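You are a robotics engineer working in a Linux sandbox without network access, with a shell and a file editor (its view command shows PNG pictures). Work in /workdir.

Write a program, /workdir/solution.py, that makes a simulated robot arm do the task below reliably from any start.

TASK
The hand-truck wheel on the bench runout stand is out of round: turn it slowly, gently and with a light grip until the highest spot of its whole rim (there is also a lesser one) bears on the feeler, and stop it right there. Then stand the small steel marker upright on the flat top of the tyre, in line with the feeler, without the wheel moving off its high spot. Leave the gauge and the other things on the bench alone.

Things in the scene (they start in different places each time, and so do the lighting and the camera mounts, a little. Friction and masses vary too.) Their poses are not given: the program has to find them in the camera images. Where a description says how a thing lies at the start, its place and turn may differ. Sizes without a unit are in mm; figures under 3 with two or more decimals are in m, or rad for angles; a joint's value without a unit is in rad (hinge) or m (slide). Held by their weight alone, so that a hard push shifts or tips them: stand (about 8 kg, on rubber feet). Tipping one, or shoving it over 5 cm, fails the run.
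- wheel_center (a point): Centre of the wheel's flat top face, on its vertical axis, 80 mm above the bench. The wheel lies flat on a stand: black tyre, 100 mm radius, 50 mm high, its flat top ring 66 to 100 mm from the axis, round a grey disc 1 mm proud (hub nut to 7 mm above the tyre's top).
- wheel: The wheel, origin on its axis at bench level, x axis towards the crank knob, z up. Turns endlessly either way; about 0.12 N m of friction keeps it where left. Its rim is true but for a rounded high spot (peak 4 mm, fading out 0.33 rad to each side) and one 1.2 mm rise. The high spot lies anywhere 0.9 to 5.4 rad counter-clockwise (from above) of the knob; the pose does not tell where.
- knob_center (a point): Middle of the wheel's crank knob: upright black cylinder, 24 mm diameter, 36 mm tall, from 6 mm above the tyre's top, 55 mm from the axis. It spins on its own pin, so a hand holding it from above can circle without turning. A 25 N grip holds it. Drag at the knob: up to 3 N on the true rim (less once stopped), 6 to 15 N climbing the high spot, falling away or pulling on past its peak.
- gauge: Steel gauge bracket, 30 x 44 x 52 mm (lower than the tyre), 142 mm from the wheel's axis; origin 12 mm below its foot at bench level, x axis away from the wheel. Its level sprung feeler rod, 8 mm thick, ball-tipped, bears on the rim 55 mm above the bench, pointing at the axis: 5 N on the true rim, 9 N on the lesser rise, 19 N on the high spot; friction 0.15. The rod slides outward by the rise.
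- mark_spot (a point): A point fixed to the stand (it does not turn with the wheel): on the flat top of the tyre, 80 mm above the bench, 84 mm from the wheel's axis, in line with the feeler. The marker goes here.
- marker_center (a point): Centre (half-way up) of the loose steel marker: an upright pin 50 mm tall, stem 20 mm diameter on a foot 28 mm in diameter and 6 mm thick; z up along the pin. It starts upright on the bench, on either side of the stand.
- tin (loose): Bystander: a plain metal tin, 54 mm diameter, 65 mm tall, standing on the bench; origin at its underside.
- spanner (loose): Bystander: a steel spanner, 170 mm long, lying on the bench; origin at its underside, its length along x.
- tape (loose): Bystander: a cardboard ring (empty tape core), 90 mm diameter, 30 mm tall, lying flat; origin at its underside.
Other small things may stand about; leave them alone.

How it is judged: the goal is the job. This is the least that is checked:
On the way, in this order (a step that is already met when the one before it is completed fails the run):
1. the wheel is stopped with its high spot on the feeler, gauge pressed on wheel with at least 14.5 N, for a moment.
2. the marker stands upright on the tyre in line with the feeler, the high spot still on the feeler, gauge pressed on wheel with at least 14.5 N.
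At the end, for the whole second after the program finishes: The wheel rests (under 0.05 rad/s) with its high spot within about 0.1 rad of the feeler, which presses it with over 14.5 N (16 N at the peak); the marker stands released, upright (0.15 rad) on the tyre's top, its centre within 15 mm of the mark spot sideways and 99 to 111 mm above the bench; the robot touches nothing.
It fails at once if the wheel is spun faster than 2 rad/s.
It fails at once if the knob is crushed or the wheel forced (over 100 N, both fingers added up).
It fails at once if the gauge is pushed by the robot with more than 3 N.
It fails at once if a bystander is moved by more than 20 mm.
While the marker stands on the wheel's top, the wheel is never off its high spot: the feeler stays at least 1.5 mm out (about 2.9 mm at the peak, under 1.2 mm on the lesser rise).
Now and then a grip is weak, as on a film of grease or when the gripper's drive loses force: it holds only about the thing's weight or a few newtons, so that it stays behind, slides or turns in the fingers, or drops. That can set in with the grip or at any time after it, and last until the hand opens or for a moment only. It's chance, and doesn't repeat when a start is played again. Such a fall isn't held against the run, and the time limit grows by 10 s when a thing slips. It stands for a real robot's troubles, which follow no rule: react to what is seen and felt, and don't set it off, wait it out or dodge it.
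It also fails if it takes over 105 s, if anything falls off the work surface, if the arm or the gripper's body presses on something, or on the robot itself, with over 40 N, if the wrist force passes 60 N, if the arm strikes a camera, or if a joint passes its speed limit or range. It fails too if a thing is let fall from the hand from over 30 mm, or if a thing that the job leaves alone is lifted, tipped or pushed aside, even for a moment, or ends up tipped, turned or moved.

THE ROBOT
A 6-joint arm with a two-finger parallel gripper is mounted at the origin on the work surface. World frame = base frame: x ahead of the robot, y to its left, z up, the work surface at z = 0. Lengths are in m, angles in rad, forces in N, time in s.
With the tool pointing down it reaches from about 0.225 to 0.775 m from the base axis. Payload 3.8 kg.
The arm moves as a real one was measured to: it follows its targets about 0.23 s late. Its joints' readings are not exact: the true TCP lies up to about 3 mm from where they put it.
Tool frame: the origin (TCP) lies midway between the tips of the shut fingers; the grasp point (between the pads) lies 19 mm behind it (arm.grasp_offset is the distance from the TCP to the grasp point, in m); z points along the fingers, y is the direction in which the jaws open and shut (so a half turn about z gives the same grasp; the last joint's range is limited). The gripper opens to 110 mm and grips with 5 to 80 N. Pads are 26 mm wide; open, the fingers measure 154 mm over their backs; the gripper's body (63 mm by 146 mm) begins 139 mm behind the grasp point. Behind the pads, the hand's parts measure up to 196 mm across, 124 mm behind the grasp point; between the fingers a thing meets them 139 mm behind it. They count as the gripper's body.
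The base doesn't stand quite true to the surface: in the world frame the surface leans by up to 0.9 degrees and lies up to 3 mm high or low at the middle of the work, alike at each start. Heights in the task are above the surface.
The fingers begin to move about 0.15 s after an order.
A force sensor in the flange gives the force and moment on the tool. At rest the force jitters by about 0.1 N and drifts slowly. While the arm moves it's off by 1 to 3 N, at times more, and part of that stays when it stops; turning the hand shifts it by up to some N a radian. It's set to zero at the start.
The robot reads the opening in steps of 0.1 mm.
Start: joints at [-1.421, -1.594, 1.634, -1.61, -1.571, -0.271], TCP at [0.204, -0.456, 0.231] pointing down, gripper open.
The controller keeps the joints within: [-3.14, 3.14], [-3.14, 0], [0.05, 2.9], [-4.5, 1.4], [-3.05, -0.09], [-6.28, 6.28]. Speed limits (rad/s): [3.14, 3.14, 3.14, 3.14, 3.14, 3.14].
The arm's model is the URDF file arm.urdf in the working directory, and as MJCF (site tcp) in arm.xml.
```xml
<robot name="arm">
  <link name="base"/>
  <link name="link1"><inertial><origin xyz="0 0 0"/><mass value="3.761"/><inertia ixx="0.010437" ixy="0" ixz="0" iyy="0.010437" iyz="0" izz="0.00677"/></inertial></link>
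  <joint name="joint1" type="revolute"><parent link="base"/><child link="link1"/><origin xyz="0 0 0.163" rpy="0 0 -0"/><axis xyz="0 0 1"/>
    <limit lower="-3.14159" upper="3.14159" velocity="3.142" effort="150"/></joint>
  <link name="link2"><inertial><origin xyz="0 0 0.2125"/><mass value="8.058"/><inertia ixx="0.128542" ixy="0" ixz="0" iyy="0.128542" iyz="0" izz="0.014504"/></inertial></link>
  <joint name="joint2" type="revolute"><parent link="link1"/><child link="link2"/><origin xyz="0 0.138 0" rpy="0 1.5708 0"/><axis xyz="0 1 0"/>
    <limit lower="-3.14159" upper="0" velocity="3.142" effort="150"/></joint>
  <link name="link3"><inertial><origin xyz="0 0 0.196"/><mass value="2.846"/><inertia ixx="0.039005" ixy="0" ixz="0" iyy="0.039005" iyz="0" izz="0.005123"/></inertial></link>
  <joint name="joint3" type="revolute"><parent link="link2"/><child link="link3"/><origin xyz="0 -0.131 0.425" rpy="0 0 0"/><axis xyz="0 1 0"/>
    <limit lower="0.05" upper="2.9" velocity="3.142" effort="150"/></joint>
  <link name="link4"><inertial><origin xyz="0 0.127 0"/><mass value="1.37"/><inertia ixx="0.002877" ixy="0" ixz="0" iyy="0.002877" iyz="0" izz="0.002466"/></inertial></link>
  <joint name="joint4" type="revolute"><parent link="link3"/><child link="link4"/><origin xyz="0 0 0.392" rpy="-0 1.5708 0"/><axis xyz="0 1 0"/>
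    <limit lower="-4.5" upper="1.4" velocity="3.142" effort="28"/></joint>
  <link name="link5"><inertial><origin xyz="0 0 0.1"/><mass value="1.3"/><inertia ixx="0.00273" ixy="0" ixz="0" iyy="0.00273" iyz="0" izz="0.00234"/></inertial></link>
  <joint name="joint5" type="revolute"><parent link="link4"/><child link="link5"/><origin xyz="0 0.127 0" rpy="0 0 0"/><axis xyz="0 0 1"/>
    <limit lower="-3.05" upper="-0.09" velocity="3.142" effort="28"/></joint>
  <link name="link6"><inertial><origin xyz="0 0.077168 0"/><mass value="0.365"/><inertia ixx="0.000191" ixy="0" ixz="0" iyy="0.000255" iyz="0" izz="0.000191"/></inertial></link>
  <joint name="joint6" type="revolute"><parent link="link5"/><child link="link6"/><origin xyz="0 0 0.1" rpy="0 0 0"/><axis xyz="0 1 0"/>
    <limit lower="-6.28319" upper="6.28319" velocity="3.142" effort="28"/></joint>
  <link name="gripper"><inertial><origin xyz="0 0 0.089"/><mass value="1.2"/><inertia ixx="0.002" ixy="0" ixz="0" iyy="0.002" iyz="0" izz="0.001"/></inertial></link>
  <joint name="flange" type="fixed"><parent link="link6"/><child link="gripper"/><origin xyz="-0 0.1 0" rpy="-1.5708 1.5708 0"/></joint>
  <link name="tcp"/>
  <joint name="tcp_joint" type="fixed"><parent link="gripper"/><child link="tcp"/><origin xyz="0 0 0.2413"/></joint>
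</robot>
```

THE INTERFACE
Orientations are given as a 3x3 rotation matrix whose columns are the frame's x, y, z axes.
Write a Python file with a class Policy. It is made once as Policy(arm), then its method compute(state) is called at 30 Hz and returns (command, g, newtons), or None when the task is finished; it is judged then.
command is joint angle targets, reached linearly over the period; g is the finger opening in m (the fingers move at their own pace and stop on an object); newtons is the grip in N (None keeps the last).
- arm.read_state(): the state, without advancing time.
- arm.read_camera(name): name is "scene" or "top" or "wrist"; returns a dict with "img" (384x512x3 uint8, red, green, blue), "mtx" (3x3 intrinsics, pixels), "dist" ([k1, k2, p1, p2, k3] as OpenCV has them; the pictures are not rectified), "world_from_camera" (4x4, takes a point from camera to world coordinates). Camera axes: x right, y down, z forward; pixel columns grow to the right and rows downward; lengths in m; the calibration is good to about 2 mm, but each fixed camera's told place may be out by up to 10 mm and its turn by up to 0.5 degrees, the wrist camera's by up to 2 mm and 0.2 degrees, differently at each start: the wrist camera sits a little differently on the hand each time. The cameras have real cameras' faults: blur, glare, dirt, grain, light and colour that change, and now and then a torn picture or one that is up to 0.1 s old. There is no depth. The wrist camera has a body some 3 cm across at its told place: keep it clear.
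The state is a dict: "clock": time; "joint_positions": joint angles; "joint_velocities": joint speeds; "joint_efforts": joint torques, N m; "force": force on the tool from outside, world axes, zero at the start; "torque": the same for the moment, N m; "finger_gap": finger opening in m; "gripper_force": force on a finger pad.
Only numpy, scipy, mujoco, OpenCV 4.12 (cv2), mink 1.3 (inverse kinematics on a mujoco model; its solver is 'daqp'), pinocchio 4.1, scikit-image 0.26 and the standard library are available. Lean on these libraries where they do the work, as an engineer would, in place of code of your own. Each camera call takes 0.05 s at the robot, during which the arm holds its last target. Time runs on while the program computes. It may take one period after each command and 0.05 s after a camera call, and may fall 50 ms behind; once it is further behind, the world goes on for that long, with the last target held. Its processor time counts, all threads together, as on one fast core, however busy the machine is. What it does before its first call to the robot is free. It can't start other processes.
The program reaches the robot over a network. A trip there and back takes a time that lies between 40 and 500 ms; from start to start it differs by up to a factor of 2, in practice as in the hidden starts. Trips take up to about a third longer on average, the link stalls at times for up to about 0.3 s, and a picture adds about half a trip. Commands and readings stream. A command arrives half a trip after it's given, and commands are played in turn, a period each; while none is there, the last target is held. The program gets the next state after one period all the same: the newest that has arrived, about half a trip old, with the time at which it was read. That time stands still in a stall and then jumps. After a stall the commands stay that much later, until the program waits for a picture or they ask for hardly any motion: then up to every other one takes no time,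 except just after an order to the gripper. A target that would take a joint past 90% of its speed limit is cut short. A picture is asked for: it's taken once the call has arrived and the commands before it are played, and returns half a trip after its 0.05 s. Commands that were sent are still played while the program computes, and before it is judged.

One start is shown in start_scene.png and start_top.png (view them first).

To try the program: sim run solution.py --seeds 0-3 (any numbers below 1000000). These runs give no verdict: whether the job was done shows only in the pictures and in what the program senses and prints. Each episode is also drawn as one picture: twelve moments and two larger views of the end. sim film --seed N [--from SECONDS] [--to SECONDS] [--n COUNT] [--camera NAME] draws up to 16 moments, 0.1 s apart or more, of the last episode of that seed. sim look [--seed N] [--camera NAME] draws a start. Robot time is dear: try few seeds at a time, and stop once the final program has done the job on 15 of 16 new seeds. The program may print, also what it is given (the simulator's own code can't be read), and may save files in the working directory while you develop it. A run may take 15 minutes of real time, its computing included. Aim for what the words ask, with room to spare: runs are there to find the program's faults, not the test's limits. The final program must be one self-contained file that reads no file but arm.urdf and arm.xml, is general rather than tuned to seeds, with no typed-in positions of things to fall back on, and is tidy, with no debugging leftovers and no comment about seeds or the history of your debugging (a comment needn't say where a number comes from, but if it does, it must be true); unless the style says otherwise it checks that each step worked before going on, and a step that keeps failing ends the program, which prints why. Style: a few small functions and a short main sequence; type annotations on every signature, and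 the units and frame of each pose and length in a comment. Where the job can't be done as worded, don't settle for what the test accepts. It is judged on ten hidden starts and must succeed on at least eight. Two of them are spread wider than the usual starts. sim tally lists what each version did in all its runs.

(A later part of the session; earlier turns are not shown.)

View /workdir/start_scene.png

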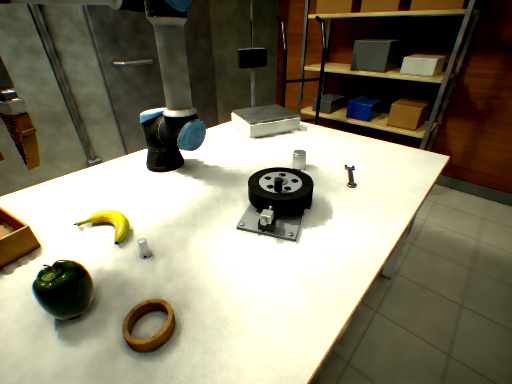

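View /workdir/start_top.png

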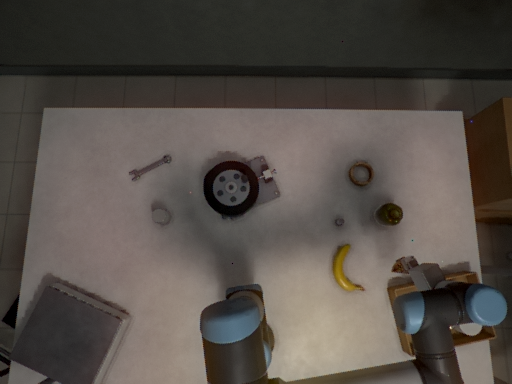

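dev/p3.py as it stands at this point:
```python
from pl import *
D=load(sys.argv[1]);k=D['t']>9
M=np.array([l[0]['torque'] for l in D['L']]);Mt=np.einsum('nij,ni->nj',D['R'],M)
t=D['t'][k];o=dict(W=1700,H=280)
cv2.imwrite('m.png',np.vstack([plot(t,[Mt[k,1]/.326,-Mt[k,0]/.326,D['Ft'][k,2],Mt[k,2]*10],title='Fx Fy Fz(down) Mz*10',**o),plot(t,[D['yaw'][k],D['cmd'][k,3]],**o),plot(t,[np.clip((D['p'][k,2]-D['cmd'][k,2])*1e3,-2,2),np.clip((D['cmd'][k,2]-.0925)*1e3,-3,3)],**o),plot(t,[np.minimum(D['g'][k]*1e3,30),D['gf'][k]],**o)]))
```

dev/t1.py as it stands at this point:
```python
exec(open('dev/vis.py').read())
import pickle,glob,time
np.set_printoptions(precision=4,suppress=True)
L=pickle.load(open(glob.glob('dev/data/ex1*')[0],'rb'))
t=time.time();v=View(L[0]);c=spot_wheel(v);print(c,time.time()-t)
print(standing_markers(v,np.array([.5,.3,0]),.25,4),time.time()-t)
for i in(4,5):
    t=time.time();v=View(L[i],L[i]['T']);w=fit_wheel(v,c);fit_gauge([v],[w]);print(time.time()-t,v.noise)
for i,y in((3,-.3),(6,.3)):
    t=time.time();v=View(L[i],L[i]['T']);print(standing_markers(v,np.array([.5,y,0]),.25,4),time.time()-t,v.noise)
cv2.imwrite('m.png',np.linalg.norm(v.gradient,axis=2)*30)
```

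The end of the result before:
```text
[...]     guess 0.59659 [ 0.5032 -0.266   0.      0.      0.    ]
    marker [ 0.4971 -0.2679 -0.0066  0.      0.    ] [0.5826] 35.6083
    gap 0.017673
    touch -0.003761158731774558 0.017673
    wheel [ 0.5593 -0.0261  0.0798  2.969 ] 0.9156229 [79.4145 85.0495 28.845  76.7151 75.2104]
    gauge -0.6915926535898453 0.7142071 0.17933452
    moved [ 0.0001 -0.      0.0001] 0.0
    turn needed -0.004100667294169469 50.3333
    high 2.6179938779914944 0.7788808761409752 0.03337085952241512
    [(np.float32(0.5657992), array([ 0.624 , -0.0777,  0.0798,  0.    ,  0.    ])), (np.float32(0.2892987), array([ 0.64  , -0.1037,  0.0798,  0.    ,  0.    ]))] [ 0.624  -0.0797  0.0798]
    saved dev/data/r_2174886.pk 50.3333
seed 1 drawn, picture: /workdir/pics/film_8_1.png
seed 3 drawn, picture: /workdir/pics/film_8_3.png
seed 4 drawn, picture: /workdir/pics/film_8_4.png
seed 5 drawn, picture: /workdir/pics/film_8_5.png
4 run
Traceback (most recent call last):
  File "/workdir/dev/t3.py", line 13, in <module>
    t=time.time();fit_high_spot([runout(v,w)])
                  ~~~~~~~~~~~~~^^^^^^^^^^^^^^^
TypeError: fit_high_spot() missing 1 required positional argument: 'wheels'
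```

```bash
cd /workdir; cat > dev/sm.py <<'E'
import sys,pickle,numpy as np,cv2
rows=[]
for f in sys.argv[1:]:
    S=pickle.load(open(f,'rb'))[0]
    rows.append(np.hstack([cv2.resize(c['img'][60:330,110:400,::-1],None,fx=1.6,fy=1.6,interpolation=cv2.INTER_CUBIC) for c in S[-4:]]))
cv2.imwrite('m2.png',np.vstack(rows))
E
python dev/sm.py dev/data/r_{2175060,2174928,2175085,2174886}.pk; python dev/p3.py dev/data/r_2175060.pk
```

View /workdir/m2.png

View /workdir/m.png

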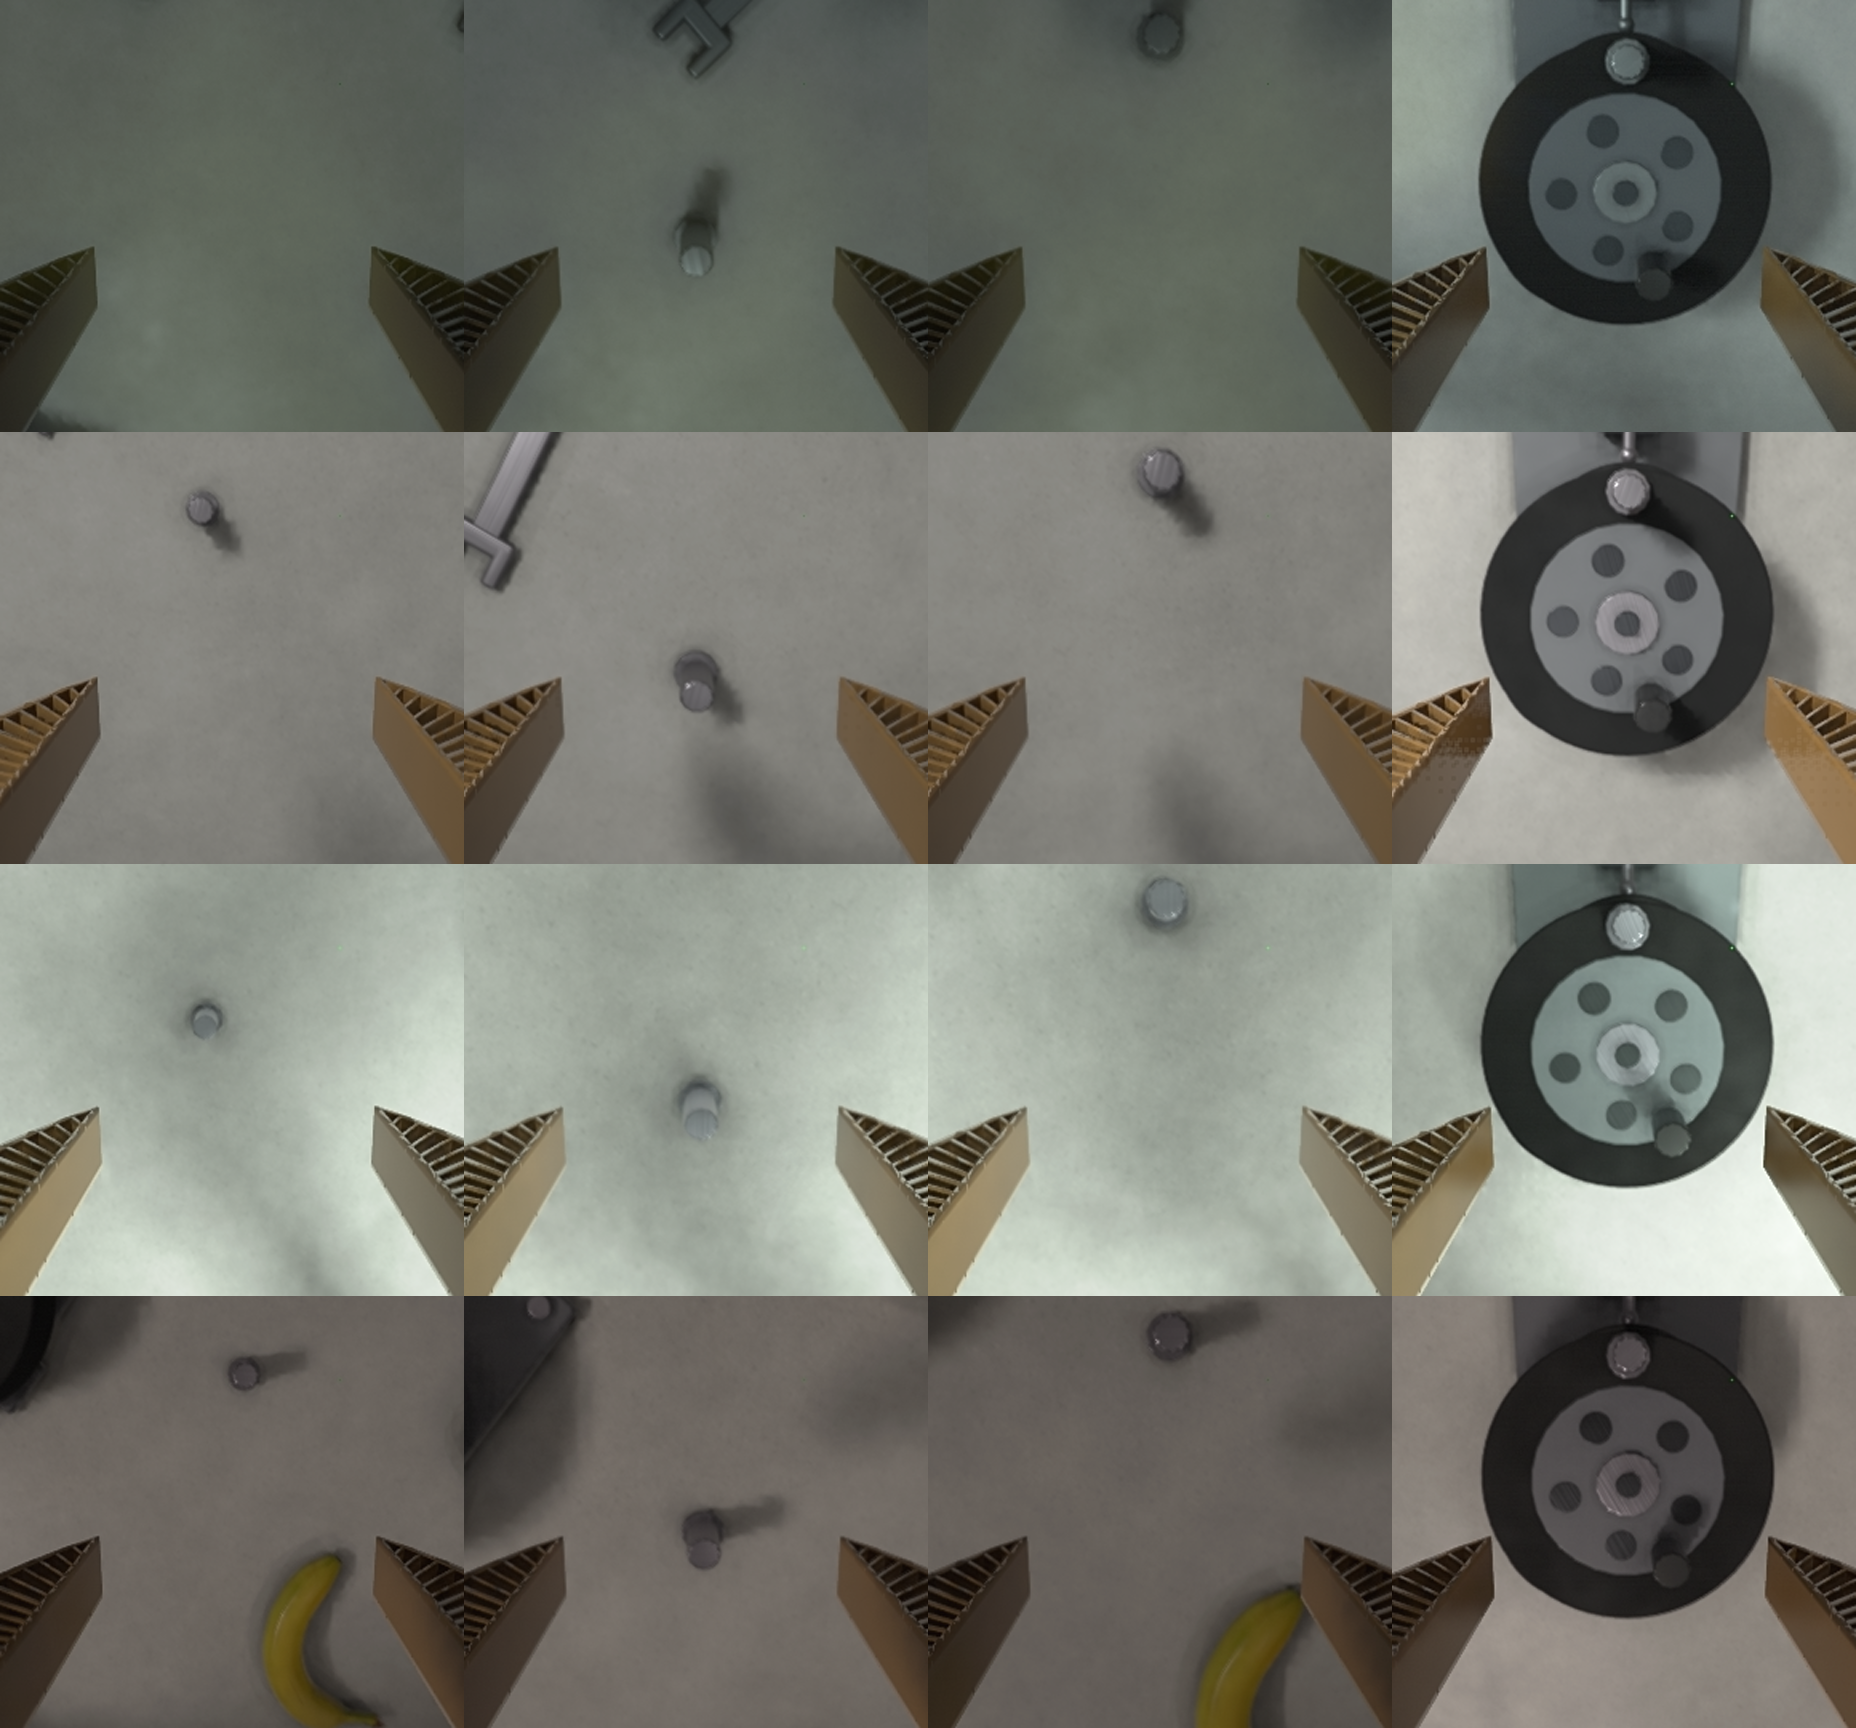

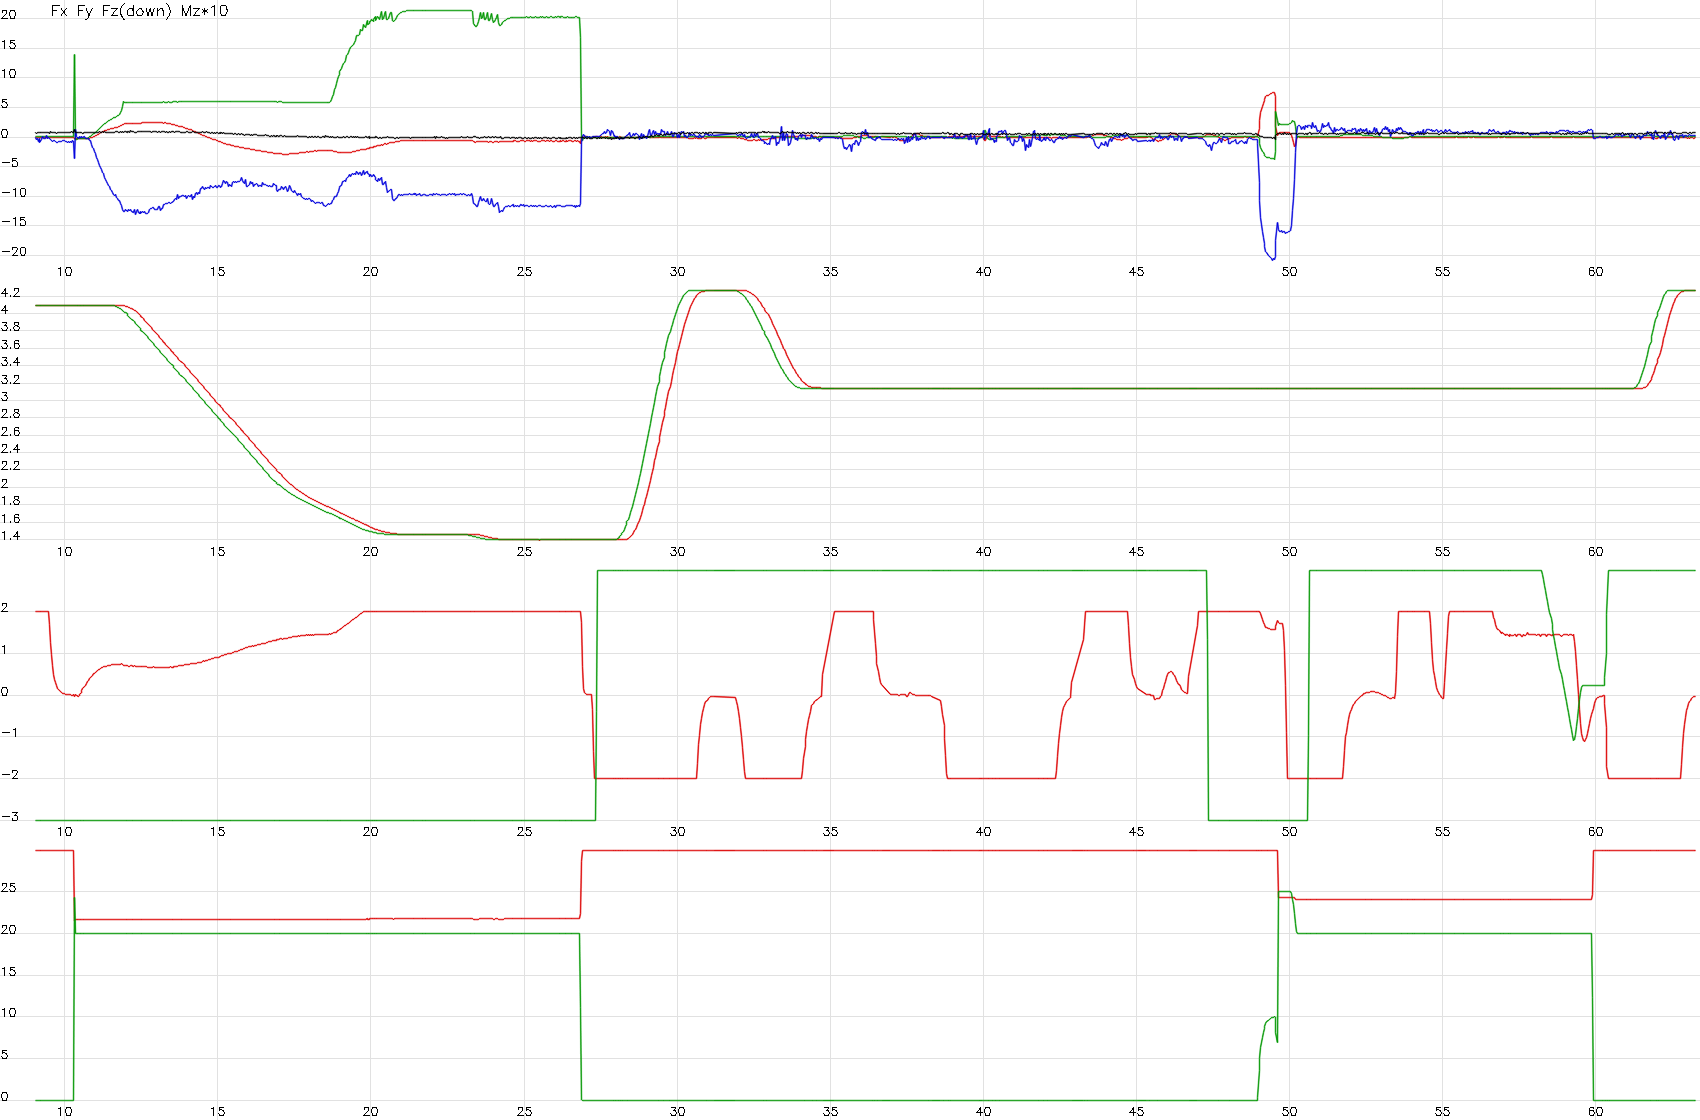

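```bash
cd /workdir; cat > dev/t4.py <<'E'
exec(open('dev/vis.py').read())
import pickle,glob,time,sys
np.set_printoptions(precision=3,suppress=True)
truth={'ex1_17992163570':(.468,.474),'r_2168358':(.532,.399),'r_2168301':(.428,.436),'r_2175060':(.532,.399),'r_2174928':(.522,.34),'r_2175085':(.464,.353),'r_2174886':(.497,-.268)}
def clutter(v,poses,R):
    ring=arc(0*UP,R,0,2*np.pi,16)
    a,b=v.edges(ring[None]+(poses[:,:3]+.02*UP)[:,None,None]);p=a*a+b*b
    return (p/(p+4)).mean(1)
for f,t in truth.items():
    S=pickle.load(open(f'dev/data/{f}.pk','rb'));S=S if f[0]=='e' else S[0]
    for s in S:
        top=s['name']=='top'
        if not top and not(s['name']=='wrist' and s['T'][2,3]>.27 and abs(s['T'][1,3])>.2): continue
        v=View(s,None if top else s['T'])
        poses=grid(np.arange(.2,.8,.002),np.arange(-.62,.62,.002),0.,0.,0.)
        if not top: poses=poses[np.abs(poses[:,:2]-v.eye[:2]).max(1)<.28]
        m=scores(lambda p:match_marker([v],p),poses);k=m>.15;poses=poses[k];m=m[k]
        near=np.linalg.norm(poses[:,:2]-t,axis=1)<.04
        out=[]
        for lam,R in((0,.03),(.5,.03),(1,.03),(1,.036),(.7,.036)):
            sc=m-lam*scores(lambda p:clutter(v,p,R),poses)
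            out.append(f"{sc[near].max() if near.any() else 0:.2f}/{sc[~near].max():.2f}")
            if lam==1: w=poses[~near][sc[~near].argmax(),:2]
        print(f,s['name'],*out,w)
E
python dev/t4.py
```

```text
ex1_17992163570 top 0.50/0.69 0.29/0.51 0.08/0.38 0.30/0.44 0.36/0.51 [ 0.58 -0.03]
r_2168358 top 0.51/0.79 0.32/0.62 0.14/0.50 0.24/0.46 0.31/0.56 [ 0.464 -0.008]
r_2168358 wrist 0.00/0.40 0.00/0.29 0.00/0.25 0.00/0.25 0.00/0.26 [ 0.614 -0.062]
r_2168358 wrist 0.55/0.49 0.50/0.43 0.45/0.37 0.49/0.39 0.51/0.42 [0.508 0.236]
r_2168301 top 0.63/0.63 0.55/0.58 0.47/0.54 0.49/0.47 0.53/0.51 [ 0.598 -0.07 ]
r_2168301 wrist 0.00/0.56 0.00/0.40 0.00/0.29 0.00/0.40 0.00/0.45 [ 0.606 -0.094]
r_2168301 wrist 0.44/0.26 0.33/0.18 0.21/0.12 0.30/0.22 0.34/0.23 [0.61  0.512]
r_2175060 top 0.51/0.79 0.32/0.62 0.14/0.50 0.24/0.46 0.31/0.56 [ 0.464 -0.008]
r_2175060 wrist 0.00/0.16 0.00/0.03 0.00/-0.10 0.00/-0.03 0.00/0.03 [ 0.212 -0.4  ]
r_2175060 wrist 0.63/0.27 0.59/0.18 0.55/0.11 0.56/0.17 0.58/0.19 [0.552 0.092]
r_2174928 top 0.70/0.83 0.53/0.65 0.36/0.49 0.50/0.51 0.55/0.61 [ 0.458 -0.13 ]
r_2174928 wrist 0.59/0.53 0.52/0.38 0.45/0.27 0.49/0.37 0.52/0.42 [0.594 0.472]
r_2175085 top 0.56/0.74 0.41/0.62 0.26/0.51 0.40/0.46 0.45/0.54 [0.534 0.042]
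r_2175085 wrist 0.00/0.42 0.00/0.33 0.00/0.25 0.00/0.31 0.00/0.33 [ 0.342 -0.348]
r_2175085 wrist 0.68/0.32 0.64/0.28 0.60/0.27 0.63/0.30 0.64/0.30 [0.47  0.056]
r_2174886 top 0.63/0.79 0.51/0.59 0.40/0.44 0.49/0.48 0.53/0.57 [ 0.524 -0.036]
r_2174886 wrist 0.60/0.37 0.57/0.27 0.53/0.22 0.57/0.24 0.58/0.26 [ 0.512 -0.306]
```

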